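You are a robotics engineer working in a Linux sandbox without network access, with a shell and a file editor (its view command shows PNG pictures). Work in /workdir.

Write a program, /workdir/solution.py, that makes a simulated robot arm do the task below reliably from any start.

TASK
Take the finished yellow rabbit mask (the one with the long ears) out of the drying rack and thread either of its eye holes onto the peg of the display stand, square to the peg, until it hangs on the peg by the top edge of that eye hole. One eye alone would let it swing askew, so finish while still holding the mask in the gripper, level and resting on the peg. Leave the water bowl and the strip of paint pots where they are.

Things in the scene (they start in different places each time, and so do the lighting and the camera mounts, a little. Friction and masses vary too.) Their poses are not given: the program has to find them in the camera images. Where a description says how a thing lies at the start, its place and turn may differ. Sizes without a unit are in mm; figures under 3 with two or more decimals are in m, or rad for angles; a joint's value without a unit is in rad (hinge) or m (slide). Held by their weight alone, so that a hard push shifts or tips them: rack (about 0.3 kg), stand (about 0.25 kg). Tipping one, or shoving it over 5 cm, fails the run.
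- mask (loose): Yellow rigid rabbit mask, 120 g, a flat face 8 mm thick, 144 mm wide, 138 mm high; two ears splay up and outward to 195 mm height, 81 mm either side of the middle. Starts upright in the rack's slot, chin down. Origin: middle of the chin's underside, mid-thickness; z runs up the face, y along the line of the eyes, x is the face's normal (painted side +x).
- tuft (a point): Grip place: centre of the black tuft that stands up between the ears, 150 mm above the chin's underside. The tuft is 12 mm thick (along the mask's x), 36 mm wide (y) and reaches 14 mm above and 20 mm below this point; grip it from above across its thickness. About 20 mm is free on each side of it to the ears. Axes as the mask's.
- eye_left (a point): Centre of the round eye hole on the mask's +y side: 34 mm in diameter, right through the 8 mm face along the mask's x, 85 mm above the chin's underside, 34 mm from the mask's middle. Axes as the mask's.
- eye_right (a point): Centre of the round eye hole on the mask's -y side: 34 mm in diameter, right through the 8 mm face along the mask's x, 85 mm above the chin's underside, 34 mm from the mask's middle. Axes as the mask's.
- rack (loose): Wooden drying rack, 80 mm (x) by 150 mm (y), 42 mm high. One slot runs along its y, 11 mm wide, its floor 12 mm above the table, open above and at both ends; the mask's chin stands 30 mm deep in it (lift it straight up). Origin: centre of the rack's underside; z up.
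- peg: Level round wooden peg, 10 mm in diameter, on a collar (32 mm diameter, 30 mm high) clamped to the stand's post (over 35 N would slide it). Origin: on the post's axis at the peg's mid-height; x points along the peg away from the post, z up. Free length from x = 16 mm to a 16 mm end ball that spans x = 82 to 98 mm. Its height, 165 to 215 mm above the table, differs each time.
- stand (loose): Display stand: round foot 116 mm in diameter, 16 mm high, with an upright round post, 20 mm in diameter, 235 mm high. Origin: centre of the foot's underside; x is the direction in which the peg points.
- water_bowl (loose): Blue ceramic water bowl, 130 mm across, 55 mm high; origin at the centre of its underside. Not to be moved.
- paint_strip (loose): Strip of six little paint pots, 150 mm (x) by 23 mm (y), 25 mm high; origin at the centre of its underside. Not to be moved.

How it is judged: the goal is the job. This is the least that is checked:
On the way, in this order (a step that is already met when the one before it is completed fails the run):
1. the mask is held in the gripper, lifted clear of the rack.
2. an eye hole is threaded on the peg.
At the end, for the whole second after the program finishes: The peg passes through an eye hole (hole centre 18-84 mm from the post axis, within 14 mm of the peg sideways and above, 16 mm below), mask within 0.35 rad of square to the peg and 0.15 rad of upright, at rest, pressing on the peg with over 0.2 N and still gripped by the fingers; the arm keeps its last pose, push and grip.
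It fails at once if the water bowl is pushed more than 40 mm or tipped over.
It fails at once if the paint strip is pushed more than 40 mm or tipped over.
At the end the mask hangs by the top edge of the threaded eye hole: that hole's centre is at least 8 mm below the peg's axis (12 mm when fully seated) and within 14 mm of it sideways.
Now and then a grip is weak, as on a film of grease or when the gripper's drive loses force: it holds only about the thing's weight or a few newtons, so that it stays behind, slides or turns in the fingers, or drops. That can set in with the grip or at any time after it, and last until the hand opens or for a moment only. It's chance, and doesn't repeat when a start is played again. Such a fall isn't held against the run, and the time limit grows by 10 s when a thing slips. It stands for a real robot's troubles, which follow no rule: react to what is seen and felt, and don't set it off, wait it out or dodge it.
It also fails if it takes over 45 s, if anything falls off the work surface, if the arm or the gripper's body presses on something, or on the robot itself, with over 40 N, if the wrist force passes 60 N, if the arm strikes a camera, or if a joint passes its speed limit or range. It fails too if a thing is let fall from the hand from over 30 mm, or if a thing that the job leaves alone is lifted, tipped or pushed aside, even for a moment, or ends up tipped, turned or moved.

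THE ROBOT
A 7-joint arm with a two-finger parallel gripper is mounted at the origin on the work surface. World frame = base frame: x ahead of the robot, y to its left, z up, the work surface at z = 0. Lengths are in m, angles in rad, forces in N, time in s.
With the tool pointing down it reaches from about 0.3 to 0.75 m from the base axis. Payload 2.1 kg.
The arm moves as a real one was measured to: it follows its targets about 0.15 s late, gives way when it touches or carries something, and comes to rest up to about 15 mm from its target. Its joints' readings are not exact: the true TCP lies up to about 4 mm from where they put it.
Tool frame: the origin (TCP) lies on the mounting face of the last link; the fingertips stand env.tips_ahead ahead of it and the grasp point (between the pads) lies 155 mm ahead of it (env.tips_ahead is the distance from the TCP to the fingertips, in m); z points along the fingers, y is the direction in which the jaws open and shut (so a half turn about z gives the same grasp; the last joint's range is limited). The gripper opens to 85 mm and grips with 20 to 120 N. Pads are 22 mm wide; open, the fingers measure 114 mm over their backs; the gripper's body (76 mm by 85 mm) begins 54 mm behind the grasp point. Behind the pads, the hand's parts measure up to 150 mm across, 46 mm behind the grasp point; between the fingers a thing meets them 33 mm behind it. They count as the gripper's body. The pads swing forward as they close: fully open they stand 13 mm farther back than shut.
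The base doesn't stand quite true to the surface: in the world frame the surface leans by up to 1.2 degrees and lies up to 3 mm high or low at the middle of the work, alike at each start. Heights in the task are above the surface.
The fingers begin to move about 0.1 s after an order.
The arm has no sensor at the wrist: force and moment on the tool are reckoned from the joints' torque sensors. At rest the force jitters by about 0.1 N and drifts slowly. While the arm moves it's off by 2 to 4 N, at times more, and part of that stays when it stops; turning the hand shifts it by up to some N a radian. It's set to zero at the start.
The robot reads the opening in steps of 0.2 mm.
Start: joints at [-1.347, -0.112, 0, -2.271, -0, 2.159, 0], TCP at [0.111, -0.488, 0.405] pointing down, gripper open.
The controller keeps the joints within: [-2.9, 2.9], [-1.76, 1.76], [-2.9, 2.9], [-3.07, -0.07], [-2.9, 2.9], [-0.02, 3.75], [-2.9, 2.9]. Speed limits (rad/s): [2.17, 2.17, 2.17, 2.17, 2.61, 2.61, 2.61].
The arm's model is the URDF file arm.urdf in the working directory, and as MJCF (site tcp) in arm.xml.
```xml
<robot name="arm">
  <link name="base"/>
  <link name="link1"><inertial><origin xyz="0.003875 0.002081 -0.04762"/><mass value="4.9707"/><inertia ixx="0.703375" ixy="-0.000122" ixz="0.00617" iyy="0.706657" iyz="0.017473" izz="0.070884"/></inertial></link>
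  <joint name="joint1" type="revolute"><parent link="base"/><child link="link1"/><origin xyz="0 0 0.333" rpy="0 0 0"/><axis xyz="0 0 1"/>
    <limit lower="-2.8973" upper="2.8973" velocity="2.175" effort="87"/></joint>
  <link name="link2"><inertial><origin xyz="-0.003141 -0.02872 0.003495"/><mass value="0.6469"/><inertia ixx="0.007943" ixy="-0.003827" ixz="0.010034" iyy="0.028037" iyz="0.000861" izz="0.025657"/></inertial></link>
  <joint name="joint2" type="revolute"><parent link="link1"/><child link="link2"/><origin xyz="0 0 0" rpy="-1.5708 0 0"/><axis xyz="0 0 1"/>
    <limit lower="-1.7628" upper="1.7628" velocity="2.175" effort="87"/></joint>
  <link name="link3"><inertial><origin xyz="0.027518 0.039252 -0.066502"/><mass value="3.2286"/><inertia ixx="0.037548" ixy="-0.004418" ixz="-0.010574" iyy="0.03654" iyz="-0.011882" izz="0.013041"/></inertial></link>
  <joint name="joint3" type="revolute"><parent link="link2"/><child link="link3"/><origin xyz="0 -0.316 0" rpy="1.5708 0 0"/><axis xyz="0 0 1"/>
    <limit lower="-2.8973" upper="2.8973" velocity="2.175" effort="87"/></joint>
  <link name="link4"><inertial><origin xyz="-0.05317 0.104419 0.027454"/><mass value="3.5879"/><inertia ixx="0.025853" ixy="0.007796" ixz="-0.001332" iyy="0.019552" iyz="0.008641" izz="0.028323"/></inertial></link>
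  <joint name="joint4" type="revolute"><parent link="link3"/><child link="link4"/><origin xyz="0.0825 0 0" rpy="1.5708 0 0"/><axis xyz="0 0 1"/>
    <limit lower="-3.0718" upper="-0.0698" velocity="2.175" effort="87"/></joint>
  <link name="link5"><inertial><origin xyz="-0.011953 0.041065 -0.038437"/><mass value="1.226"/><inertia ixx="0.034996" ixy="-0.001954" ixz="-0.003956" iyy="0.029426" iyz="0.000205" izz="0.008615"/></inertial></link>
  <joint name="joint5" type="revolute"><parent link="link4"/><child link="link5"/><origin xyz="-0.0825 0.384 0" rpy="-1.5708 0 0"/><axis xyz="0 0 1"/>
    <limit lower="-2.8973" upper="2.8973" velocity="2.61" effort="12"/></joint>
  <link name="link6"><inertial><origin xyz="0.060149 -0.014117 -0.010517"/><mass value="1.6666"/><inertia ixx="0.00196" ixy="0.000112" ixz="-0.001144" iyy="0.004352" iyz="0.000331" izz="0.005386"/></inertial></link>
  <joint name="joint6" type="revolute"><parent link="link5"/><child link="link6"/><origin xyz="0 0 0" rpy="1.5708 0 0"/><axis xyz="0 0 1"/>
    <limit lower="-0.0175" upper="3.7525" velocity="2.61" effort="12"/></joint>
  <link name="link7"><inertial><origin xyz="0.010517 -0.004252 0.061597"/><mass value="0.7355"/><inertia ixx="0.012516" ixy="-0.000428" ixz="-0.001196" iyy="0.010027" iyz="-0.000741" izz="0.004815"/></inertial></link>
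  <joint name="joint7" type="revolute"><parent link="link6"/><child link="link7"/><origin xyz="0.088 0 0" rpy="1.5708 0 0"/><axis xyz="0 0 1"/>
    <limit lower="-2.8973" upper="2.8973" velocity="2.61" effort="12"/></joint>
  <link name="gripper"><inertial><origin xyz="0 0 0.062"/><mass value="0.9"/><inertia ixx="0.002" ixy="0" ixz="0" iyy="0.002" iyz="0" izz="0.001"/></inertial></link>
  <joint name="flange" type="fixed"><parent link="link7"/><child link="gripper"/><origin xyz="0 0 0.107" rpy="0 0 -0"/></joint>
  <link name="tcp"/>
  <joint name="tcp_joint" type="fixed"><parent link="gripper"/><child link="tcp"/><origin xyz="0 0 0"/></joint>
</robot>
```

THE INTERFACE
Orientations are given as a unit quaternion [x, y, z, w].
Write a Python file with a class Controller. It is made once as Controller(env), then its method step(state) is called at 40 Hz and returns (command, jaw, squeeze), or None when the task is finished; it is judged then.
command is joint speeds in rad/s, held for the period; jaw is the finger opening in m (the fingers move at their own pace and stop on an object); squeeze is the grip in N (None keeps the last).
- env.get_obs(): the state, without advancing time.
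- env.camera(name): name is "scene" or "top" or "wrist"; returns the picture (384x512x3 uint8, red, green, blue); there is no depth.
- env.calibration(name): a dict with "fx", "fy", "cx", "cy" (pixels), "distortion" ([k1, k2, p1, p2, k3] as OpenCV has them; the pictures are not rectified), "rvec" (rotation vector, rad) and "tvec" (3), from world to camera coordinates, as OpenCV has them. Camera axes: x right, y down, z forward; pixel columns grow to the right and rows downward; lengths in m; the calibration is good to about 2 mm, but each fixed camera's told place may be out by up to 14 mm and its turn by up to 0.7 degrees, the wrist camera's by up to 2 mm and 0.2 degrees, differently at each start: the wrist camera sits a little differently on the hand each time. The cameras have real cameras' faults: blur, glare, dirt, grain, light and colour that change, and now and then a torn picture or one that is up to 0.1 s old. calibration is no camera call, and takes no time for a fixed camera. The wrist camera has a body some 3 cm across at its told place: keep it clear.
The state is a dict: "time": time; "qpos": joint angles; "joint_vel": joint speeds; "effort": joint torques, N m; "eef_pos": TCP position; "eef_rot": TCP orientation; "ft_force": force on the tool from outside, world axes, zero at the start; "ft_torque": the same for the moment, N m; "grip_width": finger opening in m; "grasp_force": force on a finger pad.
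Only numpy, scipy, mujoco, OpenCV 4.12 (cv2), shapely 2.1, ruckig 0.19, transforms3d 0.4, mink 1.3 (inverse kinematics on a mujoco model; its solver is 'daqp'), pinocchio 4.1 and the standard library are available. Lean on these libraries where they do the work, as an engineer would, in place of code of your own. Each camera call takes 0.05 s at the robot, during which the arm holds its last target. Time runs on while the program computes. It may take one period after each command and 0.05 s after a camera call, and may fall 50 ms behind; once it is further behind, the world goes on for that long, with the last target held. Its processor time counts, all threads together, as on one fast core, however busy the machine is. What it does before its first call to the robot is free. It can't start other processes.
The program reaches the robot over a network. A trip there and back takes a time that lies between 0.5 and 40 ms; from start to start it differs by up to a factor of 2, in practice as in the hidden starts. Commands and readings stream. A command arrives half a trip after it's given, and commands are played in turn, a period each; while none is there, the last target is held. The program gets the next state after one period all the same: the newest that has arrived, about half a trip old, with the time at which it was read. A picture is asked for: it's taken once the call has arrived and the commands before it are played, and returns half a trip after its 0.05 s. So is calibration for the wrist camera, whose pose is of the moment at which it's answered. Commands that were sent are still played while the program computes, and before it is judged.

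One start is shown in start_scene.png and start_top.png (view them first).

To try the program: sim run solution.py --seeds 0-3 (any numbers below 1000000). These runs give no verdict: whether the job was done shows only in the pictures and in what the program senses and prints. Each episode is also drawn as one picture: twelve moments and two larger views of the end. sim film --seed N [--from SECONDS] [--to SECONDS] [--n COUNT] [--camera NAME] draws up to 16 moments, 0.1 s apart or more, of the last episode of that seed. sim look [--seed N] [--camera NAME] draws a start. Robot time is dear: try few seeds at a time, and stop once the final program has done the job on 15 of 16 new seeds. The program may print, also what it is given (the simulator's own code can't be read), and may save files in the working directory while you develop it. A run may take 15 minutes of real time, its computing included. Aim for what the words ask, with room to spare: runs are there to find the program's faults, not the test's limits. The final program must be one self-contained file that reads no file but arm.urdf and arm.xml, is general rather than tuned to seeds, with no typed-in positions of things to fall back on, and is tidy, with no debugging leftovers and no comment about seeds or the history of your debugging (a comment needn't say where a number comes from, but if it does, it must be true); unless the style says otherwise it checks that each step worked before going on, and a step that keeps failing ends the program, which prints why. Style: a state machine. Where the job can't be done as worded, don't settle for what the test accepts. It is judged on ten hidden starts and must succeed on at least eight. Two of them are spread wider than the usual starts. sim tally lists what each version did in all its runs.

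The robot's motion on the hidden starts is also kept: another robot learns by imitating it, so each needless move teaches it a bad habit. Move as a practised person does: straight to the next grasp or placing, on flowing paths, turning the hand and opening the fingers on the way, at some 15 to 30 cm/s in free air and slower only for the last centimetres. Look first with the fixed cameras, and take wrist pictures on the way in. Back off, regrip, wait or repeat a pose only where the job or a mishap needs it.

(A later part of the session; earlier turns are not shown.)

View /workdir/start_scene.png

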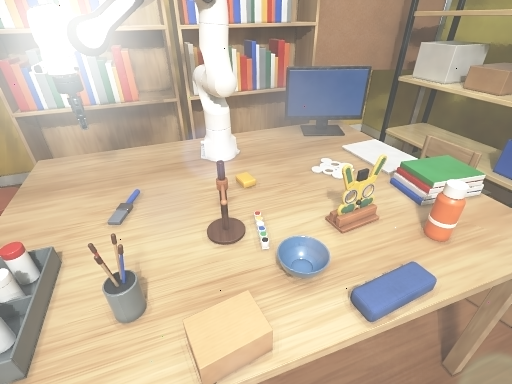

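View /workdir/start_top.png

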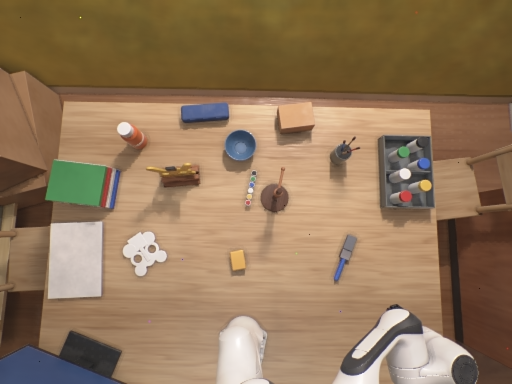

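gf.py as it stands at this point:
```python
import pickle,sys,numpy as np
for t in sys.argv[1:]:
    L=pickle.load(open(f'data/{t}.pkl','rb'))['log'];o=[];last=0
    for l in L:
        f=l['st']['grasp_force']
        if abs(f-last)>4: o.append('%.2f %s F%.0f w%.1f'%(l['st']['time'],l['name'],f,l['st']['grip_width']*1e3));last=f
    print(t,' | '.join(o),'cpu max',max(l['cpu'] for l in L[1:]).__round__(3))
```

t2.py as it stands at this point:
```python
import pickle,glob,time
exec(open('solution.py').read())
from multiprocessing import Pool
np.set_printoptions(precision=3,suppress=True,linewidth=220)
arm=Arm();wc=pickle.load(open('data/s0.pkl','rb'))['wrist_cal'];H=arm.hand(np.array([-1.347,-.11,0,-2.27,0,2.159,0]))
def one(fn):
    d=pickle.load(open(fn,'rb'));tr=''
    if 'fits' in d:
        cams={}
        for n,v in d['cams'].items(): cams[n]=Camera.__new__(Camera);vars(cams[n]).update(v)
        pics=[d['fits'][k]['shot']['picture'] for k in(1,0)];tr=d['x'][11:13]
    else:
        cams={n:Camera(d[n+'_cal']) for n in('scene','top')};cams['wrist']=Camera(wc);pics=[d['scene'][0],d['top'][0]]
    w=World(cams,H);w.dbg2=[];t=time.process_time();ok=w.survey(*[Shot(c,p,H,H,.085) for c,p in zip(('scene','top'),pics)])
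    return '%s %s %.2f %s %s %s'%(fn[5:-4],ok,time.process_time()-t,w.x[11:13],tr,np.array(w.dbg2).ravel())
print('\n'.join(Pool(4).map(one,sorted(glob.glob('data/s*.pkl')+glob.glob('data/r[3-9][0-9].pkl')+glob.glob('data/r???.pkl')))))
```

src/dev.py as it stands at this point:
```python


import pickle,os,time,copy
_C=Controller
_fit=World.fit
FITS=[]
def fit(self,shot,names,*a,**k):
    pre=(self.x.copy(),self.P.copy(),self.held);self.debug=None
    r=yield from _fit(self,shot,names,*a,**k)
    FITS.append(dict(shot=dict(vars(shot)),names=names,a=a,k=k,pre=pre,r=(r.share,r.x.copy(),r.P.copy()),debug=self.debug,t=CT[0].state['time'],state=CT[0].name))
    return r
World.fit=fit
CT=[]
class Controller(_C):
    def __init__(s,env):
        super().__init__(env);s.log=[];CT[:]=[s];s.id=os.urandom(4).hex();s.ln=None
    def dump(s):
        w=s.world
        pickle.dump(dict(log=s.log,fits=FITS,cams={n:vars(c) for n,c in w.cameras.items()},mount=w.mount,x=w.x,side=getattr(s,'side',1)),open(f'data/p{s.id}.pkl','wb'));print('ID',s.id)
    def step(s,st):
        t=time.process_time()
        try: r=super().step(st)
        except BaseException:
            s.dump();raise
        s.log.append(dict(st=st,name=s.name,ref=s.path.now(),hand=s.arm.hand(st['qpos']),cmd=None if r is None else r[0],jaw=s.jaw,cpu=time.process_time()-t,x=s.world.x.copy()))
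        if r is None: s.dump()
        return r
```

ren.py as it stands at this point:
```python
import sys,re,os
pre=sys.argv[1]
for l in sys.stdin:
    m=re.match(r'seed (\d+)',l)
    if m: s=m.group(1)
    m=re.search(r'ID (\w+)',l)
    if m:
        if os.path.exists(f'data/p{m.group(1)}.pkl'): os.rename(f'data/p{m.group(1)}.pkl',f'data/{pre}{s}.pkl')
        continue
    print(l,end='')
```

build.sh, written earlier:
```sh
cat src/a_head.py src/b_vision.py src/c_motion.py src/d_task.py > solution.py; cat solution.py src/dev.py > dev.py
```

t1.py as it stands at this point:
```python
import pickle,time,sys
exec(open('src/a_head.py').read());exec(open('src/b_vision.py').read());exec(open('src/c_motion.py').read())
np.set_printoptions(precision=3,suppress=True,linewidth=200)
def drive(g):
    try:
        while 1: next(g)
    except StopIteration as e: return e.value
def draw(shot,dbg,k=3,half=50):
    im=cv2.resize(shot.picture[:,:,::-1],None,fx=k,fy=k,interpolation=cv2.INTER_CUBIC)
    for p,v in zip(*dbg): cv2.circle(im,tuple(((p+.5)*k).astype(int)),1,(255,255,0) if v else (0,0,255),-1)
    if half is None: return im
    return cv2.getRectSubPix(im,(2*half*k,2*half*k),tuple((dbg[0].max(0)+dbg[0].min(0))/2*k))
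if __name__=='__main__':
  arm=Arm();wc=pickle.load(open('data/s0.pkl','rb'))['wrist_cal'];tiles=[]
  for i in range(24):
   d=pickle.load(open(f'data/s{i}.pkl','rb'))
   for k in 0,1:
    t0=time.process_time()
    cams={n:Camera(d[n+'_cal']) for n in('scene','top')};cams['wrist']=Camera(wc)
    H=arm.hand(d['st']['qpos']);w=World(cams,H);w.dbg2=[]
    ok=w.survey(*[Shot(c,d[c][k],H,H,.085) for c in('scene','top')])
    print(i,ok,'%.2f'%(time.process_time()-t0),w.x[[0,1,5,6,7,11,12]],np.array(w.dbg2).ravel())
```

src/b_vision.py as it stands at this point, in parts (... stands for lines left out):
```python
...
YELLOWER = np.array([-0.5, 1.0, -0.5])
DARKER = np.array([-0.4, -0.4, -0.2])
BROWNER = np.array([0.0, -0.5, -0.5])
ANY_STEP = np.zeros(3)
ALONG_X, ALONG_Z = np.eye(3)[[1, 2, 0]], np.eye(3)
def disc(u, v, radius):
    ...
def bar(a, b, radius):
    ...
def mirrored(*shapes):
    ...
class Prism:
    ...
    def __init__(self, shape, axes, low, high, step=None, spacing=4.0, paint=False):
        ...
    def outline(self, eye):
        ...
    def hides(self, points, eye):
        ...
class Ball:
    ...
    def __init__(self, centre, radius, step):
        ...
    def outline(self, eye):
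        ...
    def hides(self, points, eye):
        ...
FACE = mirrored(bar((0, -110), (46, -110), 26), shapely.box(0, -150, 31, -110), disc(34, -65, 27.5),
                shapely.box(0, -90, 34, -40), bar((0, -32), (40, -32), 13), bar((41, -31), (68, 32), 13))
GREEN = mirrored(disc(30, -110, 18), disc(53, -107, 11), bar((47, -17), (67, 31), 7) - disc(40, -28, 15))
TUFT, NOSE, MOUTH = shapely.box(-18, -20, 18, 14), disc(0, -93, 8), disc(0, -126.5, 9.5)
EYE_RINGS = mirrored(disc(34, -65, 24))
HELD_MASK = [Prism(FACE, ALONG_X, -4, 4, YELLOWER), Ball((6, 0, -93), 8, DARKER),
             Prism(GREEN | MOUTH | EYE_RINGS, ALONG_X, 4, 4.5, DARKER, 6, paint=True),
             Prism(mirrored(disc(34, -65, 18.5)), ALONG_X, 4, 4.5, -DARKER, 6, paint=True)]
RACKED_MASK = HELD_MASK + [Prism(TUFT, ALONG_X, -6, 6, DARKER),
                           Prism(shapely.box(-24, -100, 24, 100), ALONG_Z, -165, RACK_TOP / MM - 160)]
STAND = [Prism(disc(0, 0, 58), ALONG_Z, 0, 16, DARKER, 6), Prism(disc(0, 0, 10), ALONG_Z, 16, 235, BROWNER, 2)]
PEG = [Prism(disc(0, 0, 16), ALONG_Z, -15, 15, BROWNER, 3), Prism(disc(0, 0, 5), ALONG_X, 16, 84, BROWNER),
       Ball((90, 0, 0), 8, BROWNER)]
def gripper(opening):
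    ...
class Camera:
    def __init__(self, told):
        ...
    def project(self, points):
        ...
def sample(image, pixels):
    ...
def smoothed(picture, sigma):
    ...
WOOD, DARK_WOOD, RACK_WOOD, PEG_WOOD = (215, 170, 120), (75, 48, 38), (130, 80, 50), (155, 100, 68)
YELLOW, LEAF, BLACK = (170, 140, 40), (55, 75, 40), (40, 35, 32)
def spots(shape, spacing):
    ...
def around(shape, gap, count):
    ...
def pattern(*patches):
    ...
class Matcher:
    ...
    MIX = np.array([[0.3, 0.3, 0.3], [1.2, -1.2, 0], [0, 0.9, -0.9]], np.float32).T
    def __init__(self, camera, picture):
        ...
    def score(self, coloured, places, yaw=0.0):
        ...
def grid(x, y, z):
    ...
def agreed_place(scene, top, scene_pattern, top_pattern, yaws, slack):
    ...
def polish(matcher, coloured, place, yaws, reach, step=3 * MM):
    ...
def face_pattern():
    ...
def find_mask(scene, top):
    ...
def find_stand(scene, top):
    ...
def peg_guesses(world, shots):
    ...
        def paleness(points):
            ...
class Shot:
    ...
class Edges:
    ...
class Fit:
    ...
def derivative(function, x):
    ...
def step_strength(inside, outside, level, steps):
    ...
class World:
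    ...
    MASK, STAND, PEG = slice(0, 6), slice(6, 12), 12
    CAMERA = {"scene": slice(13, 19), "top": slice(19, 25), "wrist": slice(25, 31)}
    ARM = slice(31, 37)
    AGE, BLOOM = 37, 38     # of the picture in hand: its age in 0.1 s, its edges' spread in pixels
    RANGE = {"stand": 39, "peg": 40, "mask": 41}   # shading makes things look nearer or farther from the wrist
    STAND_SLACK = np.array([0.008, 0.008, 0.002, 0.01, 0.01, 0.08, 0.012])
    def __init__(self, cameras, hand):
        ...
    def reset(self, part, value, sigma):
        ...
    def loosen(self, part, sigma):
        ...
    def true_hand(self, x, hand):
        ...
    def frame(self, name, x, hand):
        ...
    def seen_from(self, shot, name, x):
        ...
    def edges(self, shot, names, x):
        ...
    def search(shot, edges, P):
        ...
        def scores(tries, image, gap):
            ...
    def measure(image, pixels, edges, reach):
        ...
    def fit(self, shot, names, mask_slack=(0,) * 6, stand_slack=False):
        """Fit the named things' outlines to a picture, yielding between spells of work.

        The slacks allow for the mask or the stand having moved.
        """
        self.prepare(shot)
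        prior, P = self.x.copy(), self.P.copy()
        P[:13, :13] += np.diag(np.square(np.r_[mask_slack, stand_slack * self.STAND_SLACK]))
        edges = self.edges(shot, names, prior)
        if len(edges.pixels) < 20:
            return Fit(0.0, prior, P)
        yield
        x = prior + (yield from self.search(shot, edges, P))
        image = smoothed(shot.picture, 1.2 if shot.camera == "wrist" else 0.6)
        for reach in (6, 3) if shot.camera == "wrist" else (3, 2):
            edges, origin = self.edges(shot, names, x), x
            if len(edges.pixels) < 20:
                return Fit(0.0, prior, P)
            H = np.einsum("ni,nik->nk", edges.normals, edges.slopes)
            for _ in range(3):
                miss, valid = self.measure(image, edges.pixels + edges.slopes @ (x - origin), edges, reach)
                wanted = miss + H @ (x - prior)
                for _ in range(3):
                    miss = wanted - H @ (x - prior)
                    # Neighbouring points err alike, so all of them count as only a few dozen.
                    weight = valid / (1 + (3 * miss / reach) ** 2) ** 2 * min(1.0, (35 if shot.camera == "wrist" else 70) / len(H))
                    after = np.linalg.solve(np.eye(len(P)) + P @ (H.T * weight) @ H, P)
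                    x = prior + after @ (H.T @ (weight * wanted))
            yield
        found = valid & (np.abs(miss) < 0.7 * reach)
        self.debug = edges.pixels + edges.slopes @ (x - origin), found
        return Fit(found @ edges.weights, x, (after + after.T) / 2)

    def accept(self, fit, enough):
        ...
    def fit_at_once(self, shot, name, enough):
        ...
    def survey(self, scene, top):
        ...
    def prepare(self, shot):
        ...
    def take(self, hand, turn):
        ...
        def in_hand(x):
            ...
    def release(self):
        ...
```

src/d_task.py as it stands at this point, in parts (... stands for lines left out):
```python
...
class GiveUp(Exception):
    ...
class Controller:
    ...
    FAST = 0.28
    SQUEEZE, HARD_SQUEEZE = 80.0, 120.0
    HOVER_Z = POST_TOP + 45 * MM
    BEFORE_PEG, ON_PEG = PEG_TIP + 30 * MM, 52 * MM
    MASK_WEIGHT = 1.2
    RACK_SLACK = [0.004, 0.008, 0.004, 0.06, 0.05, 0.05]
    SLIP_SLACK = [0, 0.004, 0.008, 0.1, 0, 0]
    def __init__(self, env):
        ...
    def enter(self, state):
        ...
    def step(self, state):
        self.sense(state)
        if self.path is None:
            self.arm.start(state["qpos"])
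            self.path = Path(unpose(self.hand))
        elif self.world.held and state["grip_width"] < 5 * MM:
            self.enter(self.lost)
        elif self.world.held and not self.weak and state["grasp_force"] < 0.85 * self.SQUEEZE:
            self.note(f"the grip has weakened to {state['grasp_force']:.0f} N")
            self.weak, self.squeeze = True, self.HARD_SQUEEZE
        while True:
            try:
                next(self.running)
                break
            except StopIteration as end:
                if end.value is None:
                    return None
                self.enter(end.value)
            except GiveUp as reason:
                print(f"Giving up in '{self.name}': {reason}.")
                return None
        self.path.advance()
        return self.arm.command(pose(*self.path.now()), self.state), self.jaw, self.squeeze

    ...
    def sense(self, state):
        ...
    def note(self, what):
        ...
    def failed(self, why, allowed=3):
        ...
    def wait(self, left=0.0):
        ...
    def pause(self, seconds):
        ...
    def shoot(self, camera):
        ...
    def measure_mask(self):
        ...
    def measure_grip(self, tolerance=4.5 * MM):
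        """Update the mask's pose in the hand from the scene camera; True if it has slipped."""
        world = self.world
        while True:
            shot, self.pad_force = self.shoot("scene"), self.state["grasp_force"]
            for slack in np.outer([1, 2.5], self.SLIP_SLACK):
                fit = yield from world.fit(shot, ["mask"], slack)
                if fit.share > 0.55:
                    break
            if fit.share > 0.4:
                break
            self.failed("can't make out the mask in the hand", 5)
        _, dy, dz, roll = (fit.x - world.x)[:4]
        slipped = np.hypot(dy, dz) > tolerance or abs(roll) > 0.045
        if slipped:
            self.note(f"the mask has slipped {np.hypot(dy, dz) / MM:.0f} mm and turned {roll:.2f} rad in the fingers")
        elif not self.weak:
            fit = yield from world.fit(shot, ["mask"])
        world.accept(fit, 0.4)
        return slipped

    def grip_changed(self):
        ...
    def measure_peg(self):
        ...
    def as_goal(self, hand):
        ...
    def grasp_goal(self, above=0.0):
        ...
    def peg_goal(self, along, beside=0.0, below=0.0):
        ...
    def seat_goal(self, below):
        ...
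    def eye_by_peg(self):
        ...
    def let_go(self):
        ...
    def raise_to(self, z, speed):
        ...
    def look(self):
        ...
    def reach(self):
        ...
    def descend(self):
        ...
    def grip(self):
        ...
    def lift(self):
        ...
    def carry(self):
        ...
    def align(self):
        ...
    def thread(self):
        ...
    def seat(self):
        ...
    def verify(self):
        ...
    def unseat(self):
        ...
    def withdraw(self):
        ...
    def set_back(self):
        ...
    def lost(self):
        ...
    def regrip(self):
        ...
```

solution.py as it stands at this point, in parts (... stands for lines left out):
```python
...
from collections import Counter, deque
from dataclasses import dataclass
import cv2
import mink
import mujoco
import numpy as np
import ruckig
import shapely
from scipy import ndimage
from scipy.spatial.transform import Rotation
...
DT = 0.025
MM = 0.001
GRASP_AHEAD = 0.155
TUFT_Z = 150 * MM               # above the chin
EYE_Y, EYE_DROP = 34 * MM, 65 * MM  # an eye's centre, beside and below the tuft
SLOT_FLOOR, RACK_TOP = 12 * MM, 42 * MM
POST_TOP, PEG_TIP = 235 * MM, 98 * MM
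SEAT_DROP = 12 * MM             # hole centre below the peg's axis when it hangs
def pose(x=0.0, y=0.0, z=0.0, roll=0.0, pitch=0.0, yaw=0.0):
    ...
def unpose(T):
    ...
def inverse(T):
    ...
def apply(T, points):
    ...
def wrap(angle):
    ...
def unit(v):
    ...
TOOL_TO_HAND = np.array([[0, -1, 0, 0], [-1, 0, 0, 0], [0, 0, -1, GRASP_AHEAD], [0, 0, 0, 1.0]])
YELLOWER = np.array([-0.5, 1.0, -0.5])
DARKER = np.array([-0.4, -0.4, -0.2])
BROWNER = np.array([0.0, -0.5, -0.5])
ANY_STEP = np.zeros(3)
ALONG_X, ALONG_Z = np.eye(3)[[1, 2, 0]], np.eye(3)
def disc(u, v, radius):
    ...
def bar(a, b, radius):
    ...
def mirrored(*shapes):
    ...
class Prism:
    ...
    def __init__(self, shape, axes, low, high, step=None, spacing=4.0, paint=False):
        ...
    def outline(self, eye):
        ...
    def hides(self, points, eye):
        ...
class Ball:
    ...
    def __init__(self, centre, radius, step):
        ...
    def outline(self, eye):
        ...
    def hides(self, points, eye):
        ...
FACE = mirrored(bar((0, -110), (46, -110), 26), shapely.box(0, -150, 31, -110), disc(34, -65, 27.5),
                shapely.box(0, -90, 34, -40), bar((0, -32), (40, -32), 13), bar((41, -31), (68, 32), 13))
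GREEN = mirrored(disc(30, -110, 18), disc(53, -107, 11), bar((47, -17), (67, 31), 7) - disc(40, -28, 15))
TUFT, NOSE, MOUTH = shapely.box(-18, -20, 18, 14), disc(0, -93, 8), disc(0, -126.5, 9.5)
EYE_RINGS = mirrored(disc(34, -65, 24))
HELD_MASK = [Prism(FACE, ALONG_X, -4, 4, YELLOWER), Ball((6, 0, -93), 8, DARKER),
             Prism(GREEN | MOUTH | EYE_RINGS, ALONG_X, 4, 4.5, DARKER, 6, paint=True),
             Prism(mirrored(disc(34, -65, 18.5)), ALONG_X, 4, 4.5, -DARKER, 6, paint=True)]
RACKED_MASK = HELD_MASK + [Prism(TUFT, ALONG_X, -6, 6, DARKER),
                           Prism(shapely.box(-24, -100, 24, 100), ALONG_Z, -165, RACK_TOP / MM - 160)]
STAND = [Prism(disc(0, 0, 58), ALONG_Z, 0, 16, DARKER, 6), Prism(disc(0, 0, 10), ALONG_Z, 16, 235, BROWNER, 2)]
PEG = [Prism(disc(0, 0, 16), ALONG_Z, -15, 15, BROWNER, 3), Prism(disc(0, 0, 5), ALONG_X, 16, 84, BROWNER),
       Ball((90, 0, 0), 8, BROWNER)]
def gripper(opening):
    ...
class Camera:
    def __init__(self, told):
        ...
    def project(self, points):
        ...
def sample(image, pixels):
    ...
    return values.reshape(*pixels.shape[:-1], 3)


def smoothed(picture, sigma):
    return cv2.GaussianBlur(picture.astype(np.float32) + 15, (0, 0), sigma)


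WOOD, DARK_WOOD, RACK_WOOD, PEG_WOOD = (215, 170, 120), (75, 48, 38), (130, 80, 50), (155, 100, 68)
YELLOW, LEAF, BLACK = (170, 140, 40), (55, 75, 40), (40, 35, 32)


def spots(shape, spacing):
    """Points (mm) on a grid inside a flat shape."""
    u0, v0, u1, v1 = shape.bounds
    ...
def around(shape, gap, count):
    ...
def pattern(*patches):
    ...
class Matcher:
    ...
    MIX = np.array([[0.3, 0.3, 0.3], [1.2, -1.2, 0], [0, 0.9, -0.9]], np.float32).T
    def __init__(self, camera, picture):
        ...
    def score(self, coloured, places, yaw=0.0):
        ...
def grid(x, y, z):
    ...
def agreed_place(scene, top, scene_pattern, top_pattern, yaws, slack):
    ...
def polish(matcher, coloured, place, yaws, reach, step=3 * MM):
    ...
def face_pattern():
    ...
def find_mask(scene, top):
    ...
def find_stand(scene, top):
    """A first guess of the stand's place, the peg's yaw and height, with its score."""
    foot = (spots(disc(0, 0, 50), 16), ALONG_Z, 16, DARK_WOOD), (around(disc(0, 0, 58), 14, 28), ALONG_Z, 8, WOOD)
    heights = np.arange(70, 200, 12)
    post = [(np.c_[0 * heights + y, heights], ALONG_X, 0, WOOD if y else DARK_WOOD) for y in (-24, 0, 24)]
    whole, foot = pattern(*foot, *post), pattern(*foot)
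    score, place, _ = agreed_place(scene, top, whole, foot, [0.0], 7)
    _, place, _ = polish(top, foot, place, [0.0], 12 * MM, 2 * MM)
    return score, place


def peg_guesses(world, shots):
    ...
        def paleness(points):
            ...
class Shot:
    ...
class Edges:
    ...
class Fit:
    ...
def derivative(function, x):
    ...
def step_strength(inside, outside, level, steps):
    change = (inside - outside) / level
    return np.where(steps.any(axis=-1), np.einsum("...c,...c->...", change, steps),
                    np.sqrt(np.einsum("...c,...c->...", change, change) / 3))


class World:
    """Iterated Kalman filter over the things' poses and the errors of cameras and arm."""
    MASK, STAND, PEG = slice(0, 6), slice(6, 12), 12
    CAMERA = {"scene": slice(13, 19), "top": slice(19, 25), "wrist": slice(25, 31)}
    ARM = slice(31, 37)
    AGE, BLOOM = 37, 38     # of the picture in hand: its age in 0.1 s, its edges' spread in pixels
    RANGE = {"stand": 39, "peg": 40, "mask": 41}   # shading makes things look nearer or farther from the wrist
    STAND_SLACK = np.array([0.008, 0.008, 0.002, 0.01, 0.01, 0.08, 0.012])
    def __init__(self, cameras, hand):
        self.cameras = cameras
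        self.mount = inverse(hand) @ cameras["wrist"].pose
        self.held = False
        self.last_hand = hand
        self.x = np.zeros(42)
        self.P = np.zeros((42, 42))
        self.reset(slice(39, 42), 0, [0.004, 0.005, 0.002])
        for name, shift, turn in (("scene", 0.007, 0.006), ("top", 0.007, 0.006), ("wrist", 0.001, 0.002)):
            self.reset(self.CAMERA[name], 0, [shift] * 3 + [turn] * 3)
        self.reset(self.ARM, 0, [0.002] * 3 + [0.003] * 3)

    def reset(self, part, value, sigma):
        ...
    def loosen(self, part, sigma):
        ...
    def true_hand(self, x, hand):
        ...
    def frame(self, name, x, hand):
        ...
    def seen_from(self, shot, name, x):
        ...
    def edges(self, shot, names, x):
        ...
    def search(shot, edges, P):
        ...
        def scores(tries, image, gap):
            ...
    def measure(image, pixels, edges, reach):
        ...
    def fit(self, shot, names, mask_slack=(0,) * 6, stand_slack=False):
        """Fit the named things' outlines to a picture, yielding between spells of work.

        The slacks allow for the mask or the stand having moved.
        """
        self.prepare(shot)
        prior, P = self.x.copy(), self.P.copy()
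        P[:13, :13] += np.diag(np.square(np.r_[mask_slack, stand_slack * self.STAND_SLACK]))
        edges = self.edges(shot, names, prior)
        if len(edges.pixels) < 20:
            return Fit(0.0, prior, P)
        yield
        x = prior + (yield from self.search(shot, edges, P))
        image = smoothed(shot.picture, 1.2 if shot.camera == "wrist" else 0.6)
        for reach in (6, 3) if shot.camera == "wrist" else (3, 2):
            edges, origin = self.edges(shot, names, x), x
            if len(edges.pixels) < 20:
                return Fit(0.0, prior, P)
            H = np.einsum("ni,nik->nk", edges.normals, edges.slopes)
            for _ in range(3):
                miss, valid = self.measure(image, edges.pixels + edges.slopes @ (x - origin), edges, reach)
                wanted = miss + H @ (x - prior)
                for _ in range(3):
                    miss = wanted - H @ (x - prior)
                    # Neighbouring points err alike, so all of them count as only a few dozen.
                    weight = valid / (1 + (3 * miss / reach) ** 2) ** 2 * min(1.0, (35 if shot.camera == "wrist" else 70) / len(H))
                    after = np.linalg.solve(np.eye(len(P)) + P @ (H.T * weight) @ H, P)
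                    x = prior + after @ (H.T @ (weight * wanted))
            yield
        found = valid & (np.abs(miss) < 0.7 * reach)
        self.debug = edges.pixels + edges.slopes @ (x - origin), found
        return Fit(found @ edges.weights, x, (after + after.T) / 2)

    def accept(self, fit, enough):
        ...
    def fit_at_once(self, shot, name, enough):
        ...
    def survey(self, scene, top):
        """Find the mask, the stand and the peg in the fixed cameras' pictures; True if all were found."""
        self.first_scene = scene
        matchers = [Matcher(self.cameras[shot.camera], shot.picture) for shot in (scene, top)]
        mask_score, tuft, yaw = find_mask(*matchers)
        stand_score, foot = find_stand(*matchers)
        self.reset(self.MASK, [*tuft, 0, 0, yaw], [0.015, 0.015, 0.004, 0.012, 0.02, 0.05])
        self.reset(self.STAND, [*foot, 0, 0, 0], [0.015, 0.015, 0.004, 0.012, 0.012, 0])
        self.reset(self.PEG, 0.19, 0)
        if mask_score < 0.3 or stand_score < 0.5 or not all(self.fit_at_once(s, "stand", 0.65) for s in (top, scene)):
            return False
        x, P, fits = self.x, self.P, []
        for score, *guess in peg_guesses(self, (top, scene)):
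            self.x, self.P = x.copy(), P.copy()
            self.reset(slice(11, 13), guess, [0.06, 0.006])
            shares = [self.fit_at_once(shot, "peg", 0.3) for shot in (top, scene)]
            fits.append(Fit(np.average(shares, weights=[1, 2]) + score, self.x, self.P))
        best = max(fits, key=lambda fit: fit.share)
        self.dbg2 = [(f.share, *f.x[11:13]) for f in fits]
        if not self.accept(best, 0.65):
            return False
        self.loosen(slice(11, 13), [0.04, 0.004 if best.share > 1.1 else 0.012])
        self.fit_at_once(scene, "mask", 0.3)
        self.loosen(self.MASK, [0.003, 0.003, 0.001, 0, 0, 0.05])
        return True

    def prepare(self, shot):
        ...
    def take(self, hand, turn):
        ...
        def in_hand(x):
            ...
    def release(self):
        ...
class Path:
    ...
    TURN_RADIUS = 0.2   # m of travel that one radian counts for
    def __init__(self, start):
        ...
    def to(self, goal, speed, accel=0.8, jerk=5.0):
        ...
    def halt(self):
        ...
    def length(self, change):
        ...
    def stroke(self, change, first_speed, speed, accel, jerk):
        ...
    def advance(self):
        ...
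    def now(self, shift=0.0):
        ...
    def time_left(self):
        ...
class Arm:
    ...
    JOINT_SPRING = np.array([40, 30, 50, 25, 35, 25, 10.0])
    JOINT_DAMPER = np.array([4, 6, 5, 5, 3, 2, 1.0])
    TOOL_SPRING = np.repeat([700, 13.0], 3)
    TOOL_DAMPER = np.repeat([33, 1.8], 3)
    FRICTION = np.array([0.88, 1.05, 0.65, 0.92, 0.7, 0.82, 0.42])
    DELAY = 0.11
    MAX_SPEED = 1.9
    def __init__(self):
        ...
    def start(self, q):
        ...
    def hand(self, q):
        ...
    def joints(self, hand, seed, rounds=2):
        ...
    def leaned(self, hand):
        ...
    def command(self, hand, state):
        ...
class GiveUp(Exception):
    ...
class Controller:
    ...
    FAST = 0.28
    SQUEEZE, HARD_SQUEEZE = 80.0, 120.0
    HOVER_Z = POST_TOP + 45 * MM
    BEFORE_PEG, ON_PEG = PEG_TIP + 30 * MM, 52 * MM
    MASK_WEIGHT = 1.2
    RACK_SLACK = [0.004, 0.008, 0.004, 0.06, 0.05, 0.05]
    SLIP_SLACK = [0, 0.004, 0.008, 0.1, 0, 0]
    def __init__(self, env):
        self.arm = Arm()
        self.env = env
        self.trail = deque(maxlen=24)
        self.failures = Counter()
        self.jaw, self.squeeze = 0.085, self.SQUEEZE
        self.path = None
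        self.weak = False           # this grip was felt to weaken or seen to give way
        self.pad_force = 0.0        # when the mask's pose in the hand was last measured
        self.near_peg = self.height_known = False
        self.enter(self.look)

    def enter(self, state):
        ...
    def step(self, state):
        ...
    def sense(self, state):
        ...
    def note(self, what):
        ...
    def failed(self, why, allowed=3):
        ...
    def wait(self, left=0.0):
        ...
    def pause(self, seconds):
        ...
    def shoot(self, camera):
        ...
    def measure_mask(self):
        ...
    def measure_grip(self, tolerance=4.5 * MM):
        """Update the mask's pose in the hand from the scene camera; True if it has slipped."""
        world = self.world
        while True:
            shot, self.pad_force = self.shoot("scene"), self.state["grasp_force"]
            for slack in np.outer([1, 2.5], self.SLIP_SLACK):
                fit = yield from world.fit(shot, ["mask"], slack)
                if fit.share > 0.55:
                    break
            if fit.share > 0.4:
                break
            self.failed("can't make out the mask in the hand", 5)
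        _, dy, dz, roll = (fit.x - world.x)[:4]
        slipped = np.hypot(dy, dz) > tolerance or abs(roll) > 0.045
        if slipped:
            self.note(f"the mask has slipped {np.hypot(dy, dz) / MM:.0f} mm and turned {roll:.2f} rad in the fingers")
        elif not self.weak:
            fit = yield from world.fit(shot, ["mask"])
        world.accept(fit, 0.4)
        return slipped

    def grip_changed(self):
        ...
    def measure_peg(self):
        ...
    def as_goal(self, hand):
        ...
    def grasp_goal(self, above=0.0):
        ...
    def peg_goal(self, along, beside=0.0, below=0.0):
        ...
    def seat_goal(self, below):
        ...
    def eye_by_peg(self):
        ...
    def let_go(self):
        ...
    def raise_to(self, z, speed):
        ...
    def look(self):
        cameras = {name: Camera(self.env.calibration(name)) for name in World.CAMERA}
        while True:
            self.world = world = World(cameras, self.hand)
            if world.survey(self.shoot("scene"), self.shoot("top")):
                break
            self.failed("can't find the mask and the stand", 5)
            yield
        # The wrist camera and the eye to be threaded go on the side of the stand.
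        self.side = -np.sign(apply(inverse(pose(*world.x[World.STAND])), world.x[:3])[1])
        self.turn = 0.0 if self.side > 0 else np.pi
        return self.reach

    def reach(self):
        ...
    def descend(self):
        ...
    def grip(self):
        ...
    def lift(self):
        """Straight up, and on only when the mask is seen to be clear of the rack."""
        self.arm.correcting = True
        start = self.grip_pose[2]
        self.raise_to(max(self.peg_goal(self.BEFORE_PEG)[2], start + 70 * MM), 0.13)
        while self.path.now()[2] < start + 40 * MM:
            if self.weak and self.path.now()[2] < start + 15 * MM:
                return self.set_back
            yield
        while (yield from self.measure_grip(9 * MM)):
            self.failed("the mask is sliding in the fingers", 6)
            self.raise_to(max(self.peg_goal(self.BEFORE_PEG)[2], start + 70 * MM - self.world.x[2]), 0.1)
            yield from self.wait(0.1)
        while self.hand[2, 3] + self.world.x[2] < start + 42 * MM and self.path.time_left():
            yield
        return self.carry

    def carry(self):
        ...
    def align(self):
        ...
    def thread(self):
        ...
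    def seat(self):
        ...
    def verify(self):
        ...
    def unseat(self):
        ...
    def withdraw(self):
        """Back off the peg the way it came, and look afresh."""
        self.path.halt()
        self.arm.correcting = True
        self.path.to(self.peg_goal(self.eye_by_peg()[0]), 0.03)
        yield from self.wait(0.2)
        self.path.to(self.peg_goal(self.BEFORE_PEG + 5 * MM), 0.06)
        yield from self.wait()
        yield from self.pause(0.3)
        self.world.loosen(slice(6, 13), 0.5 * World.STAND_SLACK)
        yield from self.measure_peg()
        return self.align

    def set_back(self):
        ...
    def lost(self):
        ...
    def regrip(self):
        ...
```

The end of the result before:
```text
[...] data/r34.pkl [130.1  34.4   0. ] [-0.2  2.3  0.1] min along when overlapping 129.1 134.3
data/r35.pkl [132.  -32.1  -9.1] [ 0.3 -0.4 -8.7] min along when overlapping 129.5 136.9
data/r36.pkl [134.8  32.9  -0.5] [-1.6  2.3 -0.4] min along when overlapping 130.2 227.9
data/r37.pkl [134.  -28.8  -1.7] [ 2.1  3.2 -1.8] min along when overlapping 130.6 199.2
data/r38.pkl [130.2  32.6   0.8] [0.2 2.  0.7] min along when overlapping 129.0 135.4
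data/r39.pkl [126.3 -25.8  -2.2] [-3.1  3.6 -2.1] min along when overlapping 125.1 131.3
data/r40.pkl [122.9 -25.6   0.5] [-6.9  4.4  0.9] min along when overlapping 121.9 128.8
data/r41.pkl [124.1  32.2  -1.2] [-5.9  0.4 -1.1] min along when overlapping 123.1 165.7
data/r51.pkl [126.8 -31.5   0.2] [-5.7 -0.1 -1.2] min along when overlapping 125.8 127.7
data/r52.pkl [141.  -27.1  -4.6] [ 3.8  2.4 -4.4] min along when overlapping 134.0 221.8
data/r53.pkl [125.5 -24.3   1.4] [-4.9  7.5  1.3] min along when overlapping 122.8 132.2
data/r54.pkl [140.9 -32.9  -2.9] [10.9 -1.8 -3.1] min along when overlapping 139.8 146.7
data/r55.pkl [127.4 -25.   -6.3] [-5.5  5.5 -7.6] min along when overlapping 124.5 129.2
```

```bash
cd /workdir; export OMP_NUM_THREADS=1; python gf.py r55; cp -r src src_bak; python - <<'E'
import re
def sub(fn,pairs):
    s=open(fn).read()
    for a,b in pairs:
        assert a in s,(fn,a)
        s=s.replace(a,b)
    open(fn,'w').write(s)
sub('src/b_vision.py',[
("        self.debug = edges.pixels + edges.slopes @ (x - origin), found\n",""),
("        self.dbg2 = [(f.share, *f.x[11:13]) for f in fits]\n",""),
("WOOD, DARK_WOOD, RACK_WOOD, PEG_WOOD = (215, 170, 120), (75, 48, 38), (130, 80, 50), (155, 100, 68)","WOOD, DARK_WOOD, RACK_WOOD = (215, 170, 120), (75, 48, 38), (130, 80, 50)"),
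("    MASK, STAND, PEG = slice(0, 6), slice(6, 12), 12\n","""    SIZE = 42
    MASK, STAND, PEG = slice(0, 6), slice(6, 12), 12    # two poses, and the peg's height
    PEG_AIM = slice(11, 13)                             # the stand's yaw and the peg's height
    STAND_AND_PEG, THINGS = slice(6, 13), slice(0, 13)
"""),
("""        self.x = np.zeros(42)
        self.P = np.zeros((42, 42))
        self.reset(slice(39, 42), 0, [0.004, 0.005, 0.002])
""","""        self.first_scene = self.in_rack = None
        self.x, self.P = np.zeros(self.SIZE), np.zeros((self.SIZE, self.SIZE))
        for name, sigma in (("stand", 0.004), ("peg", 0.005), ("mask", 0.002)):
            self.reset(self.RANGE[name], 0, sigma)
"""),
("slice(11, 13), guess","self.PEG_AIM, guess"),("self.loosen(slice(11, 13),","self.loosen(self.PEG_AIM,"),
("P[:13, :13] +=","P[self.THINGS, self.THINGS] +="),
('''"""A first guess of the stand's place, the peg's yaw and height, with its score."""''','''"""A first guess of the stand's place, with its score."""'''),
])
sub('src/d_task.py',[
("self.world.loosen(slice(6, 13),","self.world.loosen(World.STAND_AND_PEG,"),
("""        self.path = None
""","""        self.state = self.hand = self.path = self.world = None
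        self.side, self.turn = 1.0, 0.0     # which eye is threaded; the hand's yaw on the mask
        self.grip_pose = None
        self.free_force = 0.0       # upward force read just before the mask meets the peg
"""),
("self.world.x[2]","self.world.x[World.MASK][2]"),
("world.x[:3])[1]","world.x[World.MASK][:3])[1]"),
("(fit.x - world.x)[:4]","(fit.x - world.x)[World.MASK][:4]"),
])
E
sh build.sh; awk 'length>112{print FILENAME":"FNR": "length": "$0}' src/[a-d]_*.py; python - <<'E'
import re,collections
s=open('/workdir/solution.py').read()
c=collections.Counter(re.findall(r'[A-Za-z_]\w+',s))
for n in set(re.findall(r'def (\w+)|\b([A-Z_]{3,})\b',s)):
    n=n[0] or n[1]
    if c[n]<2: print('once',n)
E
wc -l solution.py
```

```text
r55 4.69 grip F80 w11.0 | 5.94 carry F33 w11.7 | 5.97 carry F14 w11.9 | 5.99 carry F10 w11.9 | 6.07 carry F119 w10.1 cpu max 0.02
src/b_vision.py:112: 119:     return [Prism(mirrored(finger), across, -13, 13), Prism(mirrored(shapely.box(w + 4, 24, 78, 70)), across, -20, 20),
src/b_vision.py:156: 115:     return shapely.get_coordinates(shapely.line_interpolate_point(ring, np.arange(count) / count, normalized=True))
src/b_vision.py:171: 115:         self.image = np.log(cv2.undistort(smoothed(picture, 1.0), camera.matrix, camera.distortion) + 1) @ self.MIX
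src/b_vision.py:222: 121:     return pattern((spots(plain & shown, 9), ALONG_X, 4, YELLOW), (spots(GREEN.buffer(-2) & shown, 8), ALONG_X, 4, LEAF),
src/b_vision.py:245: 114:     foot = (spots(disc(0, 0, 50), 16), ALONG_Z, 16, DARK_WOOD), (around(disc(0, 0, 58), 14, 28), ALONG_Z, 8, WOOD)
src/b_vision.py:279: 118:             flanks = np.array([paleness(grid(0, 0, heights + dz * MM)[:, None] + np.outer([-13.5, 13.5], across) * MM)
src/b_vision.py:485: 124:         strength = step_strength(profile[:, :-2], profile[:, 2:], profile.mean(axis=1, keepdims=True), edges.steps[:, None])
src/b_vision.py:518: 131:                     weight = valid / (1 + (3 * miss / reach) ** 2) ** 2 * min(1.0, (35 if shot.camera == "wrist" else 70) / len(H))
src/b_vision.py:547: 118:         if mask_score < 0.3 or stand_score < 0.5 or not all(self.fit_at_once(s, "stand", 0.65) for s in (top, scene)):
src/d_task.py:121: 118:             self.note(f"the mask has slipped {np.hypot(dy, dz) / MM:.0f} mm and turned {roll:.2f} rad in the fingers")
src/d_task.py:254: 117:             self.raise_to(max(self.peg_goal(self.BEFORE_PEG)[2], start + 70 * MM - self.world.x[World.MASK][2]), 0.1)
src/d_task.py:360: 118:         print(f"Done at {self.state['time']:.1f} s: eye {along / MM:.0f} mm from the post, {below / MM:.1f} mm below "
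src/d_task.py:361: 118:               f"and {abs(beside) / MM:.1f} mm beside the peg, tilt {tilt:.2f} rad, pressing {np.mean(forces):.1f} N.")
src/d_task.py:414: 119:         while not self.world.accept((yield from self.world.fit(self.shoot("scene"), ["mask"], self.RACK_SLACK)), 0.55):
once RGB
1216 solution.py
```

```bash
cd /workdir; export OMP_NUM_THREADS=1; python - <<'E'
def sub(fn,pairs):
    s=open(fn).read()
    for a,b in pairs:
        assert s.count(a)==1,(fn,a,s.count(a))
        s=s.replace(a,b)
    open(fn,'w').write(s)
sub('src/b_vision.py',[
("across, -13, 13), Prism(mirrored(shapely.box(w + 4","across, -13, 13),\n            Prism(mirrored(shapely.box(w + 4"),
("    return shapely.get_coordinates(shapely.line_interpolate_point(ring, np.arange(count) / count, normalized=True))",
 "    points = shapely.line_interpolate_point(ring, np.arange(count) / count, normalized=True)\n    return shapely.get_coordinates(points)"),
("        self.image = np.log(cv2.undistort(smoothed(picture, 1.0), camera.matrix, camera.distortion) + 1) @ self.MIX",
 "        rectified = cv2.undistort(smoothed(picture, 1.0), camera.matrix, camera.distortion)\n        self.image = np.log(rectified + 1) @ self.MIX"),
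("4, YELLOW), (spots(GREEN","4, YELLOW),\n                   (spots(GREEN"),
("    foot = (spots(disc(0, 0, 50), 16), ALONG_Z, 16, DARK_WOOD), (around(disc(0, 0, 58), 14, 28), ALONG_Z, 8, WOOD)",
 "    foot = [(spots(disc(0, 0, 50), 16), ALONG_Z, 16, DARK_WOOD),\n            (around(disc(0, 0, 58), 14, 28), ALONG_Z, 8, WOOD)]"),
("            flanks = np.array([paleness(grid(0, 0, heights + dz * MM)[:, None] + np.outer([-13.5, 13.5], across) * MM)",
 "            sides = np.outer([-13.5, 13.5], across) * MM\n            flanks = np.array([paleness(grid(0, 0, heights + dz * MM)[:, None] + sides)"),
("        strength = step_strength(profile[:, :-2], profile[:, 2:], profile.mean(axis=1, keepdims=True), edges.steps[:, None])",
 "        level = profile.mean(axis=1, keepdims=True)\n        strength = step_strength(profile[:, :-2], profile[:, 2:], level, edges.steps[:, None])"),
("""                    # Neighbouring points err alike, so all of them count as only a few dozen.
                    weight = valid / (1 + (3 * miss / reach) ** 2) ** 2 * min(1.0, (35 if shot.camera == "wrist" else 70) / len(H))""",
 """                    weight = trust * valid / (1 + (3 * miss / reach) ** 2) ** 2"""),
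("""            H = np.einsum("ni,nik->nk", edges.normals, edges.slopes)
""","""            H = np.einsum("ni,nik->nk", edges.normals, edges.slopes)
            # Neighbouring points err alike, so all of them count as only a few dozen.
            trust = min(1.0, (35 if shot.camera == "wrist" else 70) / len(H))
"""),
("""        if mask_score < 0.3 or stand_score < 0.5 or not all(self.fit_at_once(s, "stand", 0.65) for s in (top, scene)):
""","""        if mask_score < 0.3 or stand_score < 0.5:
            return False
        if not all(self.fit_at_once(shot, "stand", 0.65) for shot in (top, scene)):
"""),
])
sub('src/d_task.py',[
("""            self.note(f"the mask has slipped {np.hypot(dy, dz) / MM:.0f} mm and turned {roll:.2f} rad in the fingers")""",
 """            self.note(f"the mask has slipped {np.hypot(dy, dz) / MM:.0f} mm and turned {roll:.2f} rad")"""),
("""            self.raise_to(max(self.peg_goal(self.BEFORE_PEG)[2], start + 70 * MM - self.world.x[World.MASK][2]), 0.1)
""","""            clear = start + 70 * MM - self.world.x[World.MASK][2]
            self.raise_to(max(self.peg_goal(self.BEFORE_PEG)[2], clear), 0.1)
"""),
("""mm from the post, {below / MM:.1f} mm below "
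              f"and {abs(beside) / MM:.1f} mm beside the peg, tilt {tilt:.2f} rad, pressing {np.mean(forces):.1f} N.")""",
"""mm from the post, "
              f"{below / MM:.1f} mm below and {abs(beside) / MM:.1f} mm beside the peg, "
              f"tilt {tilt:.2f} rad, pressing {np.mean(forces):.1f} N.")"""),
("""        while not self.world.accept((yield from self.world.fit(self.shoot("scene"), ["mask"], self.RACK_SLACK)), 0.55):
            self.failed("the mask isn't upright in the rack, and can't be taken by its tuft from above")
            yield from self.pause(0.2)
        return self.reach
""","""        while True:
            fit = yield from self.world.fit(self.shoot("scene"), ["mask"], self.RACK_SLACK)
            if self.world.accept(fit, 0.55):
                return self.reach
            self.failed("the mask isn't upright in the rack, and can't be taken by its tuft from above")
            yield from self.pause(0.2)
"""),
])
E
sh build.sh; python t2.py | cut -c1-48 | head -8; sim run dev.py --seeds 100-107 | python ren.py r | grep -v -e printed; sim tally | tail -3
```

```text
r30 True 0.57 [-0.328  0.186] [-0.336  0.187] []
r31 True 0.49 [-0.261  0.176] [-0.268  0.177] []
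r32 True 0.47 [0.099 0.212] [0.126 0.211] []
r33 True 0.50 [0.03  0.184] [0.022 0.185] []
r34 True 0.61 [0.318 0.175] [0.297 0.175] []
r35 True 0.60 [0.333 0.184] [0.324 0.185] []
r36 True 0.47 [0.29  0.213] [0.286 0.214] []
r37 True 0.49 [-0.338  0.171] [-0.362  0.171] []
seed 100: ran (13.45 s, 0.39 s of it while the program computed)
  peaks (forces smoothed over 0.04 s; joint_speed as a share of its limit): {'wrist_N': 3.12, 'joint_speed': 0.51}
    Done at 12.1 s: eye 52 mm from the post, 12.6 mm below and 2.7 mm beside the peg, tilt 0.00 rad, pressing 3.5 N.
seed 101: ran (12.12 s, 0.37 s of it while the program computed)
  peaks (forces smoothed over 0.04 s; joint_speed as a share of its limit): {'wrist_N': 2.87, 'joint_speed': 0.45}
    Done at 10.8 s: eye 52 mm from the post, 12.7 mm below and 3.8 mm beside the peg, tilt 0.00 rad, pressing 3.7 N.
seed 102: ran (13.09 s, 0.4 s of it while the program computed)
  peaks (forces smoothed over 0.04 s; joint_speed as a share of its limit): {'wrist_N': 3.11, 'joint_speed': 0.5}
    Done at 11.8 s: eye 51 mm from the post, 11.8 mm below and 2.0 mm beside the peg, tilt 0.00 rad, pressing 3.2 N.
seed 103: ran (11.94 s, 0.2 s of it while the program computed)
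  peaks (forces smoothed over 0.04 s; joint_speed as a share of its limit): {'wrist_N': 3.17, 'joint_speed': 0.46}
    5.2 s, carry: the grip has weakened to 57 N.
    Done at 10.6 s: eye 51 mm from the post, 6.8 mm below and 5.7 mm beside the peg, tilt 0.01 rad, pressing 2.4 N.
seed 104: ran (13.42 s, 0.42 s of it while the program computed)
  peaks (forces smoothed over 0.04 s; joint_speed as a share of its limit): {'wrist_N': 3.34, 'joint_speed': 0.61}
    Done at 12.1 s: eye 52 mm from the post, 14.7 mm below and 2.2 mm beside the peg, tilt 0.00 rad, pressing 3.4 N.
seed 105: ran (14.38 s, 0.35 s of it while the program computed)
  peaks (forces smoothed over 0.04 s; joint_speed as a share of its limit): {'wrist_N': 3.09, 'joint_speed': 0.42}
    Done at 13.1 s: eye 52 mm from the post, 15.7 mm below and 2.6 mm beside the peg, tilt 0.00 rad, pressing 3.2 N.
seed 106: ran (12.1 s, 0.41 s of it while the program computed)
  peaks (forces smoothed over 0.04 s; joint_speed as a share of its limit): {'wrist_N': 3.67, 'joint_speed': 0.39}
    Done at 10.8 s: eye 51 mm from the post, 11.7 mm below and 3.5 mm beside the peg, tilt 0.00 rad, pressing 2.8 N.
seed 107: ran (15.52 s, 0.5 s of it while the program computed)
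  peaks (forces smoothed over 0.04 s; joint_speed as a share of its limit): {'wrist_N': 28.2, 'joint_speed': 0.42}
    6.2 s, lift: the grip has weakened to 33 N.
    6.2 s, set_back: the grip is too weak to carry the mask.
    Done at 14.2 s: eye 51 mm from the post, 13.4 mm below and 3.9 mm beside the peg, tilt 0.00 rad, pressing 2.3 N.
seed 100 drawn, picture: /workdir/pics/film_61_100.png
seed 101 drawn, picture: /workdir/pics/film_61_101.png
seed 102 drawn, picture: /workdir/pics/film_61_102.png
seed 103 drawn, picture: /workdir/pics/film_61_103.png
seed 104 drawn, picture: /workdir/pics/film_61_104.png
seed 105 drawn, picture: /workdir/pics/film_61_105.png
seed 106 drawn, picture: /workdir/pics/film_61_106.png
seed 107 drawn, picture: /workdir/pics/film_61_107.png
8 run
version 12, dev.py: 1 runs, on seeds 55; peak wrist force 3 N, highest fall 6 mm, largest shift of a thing to be left alone 244 mm
version 13, dev.py: 8 runs, on seeds 100-107; peak wrist force 28 N, highest fall 0 mm, largest shift of a thing to be left alone 0 mm
The program as it stands hasn't run.
```

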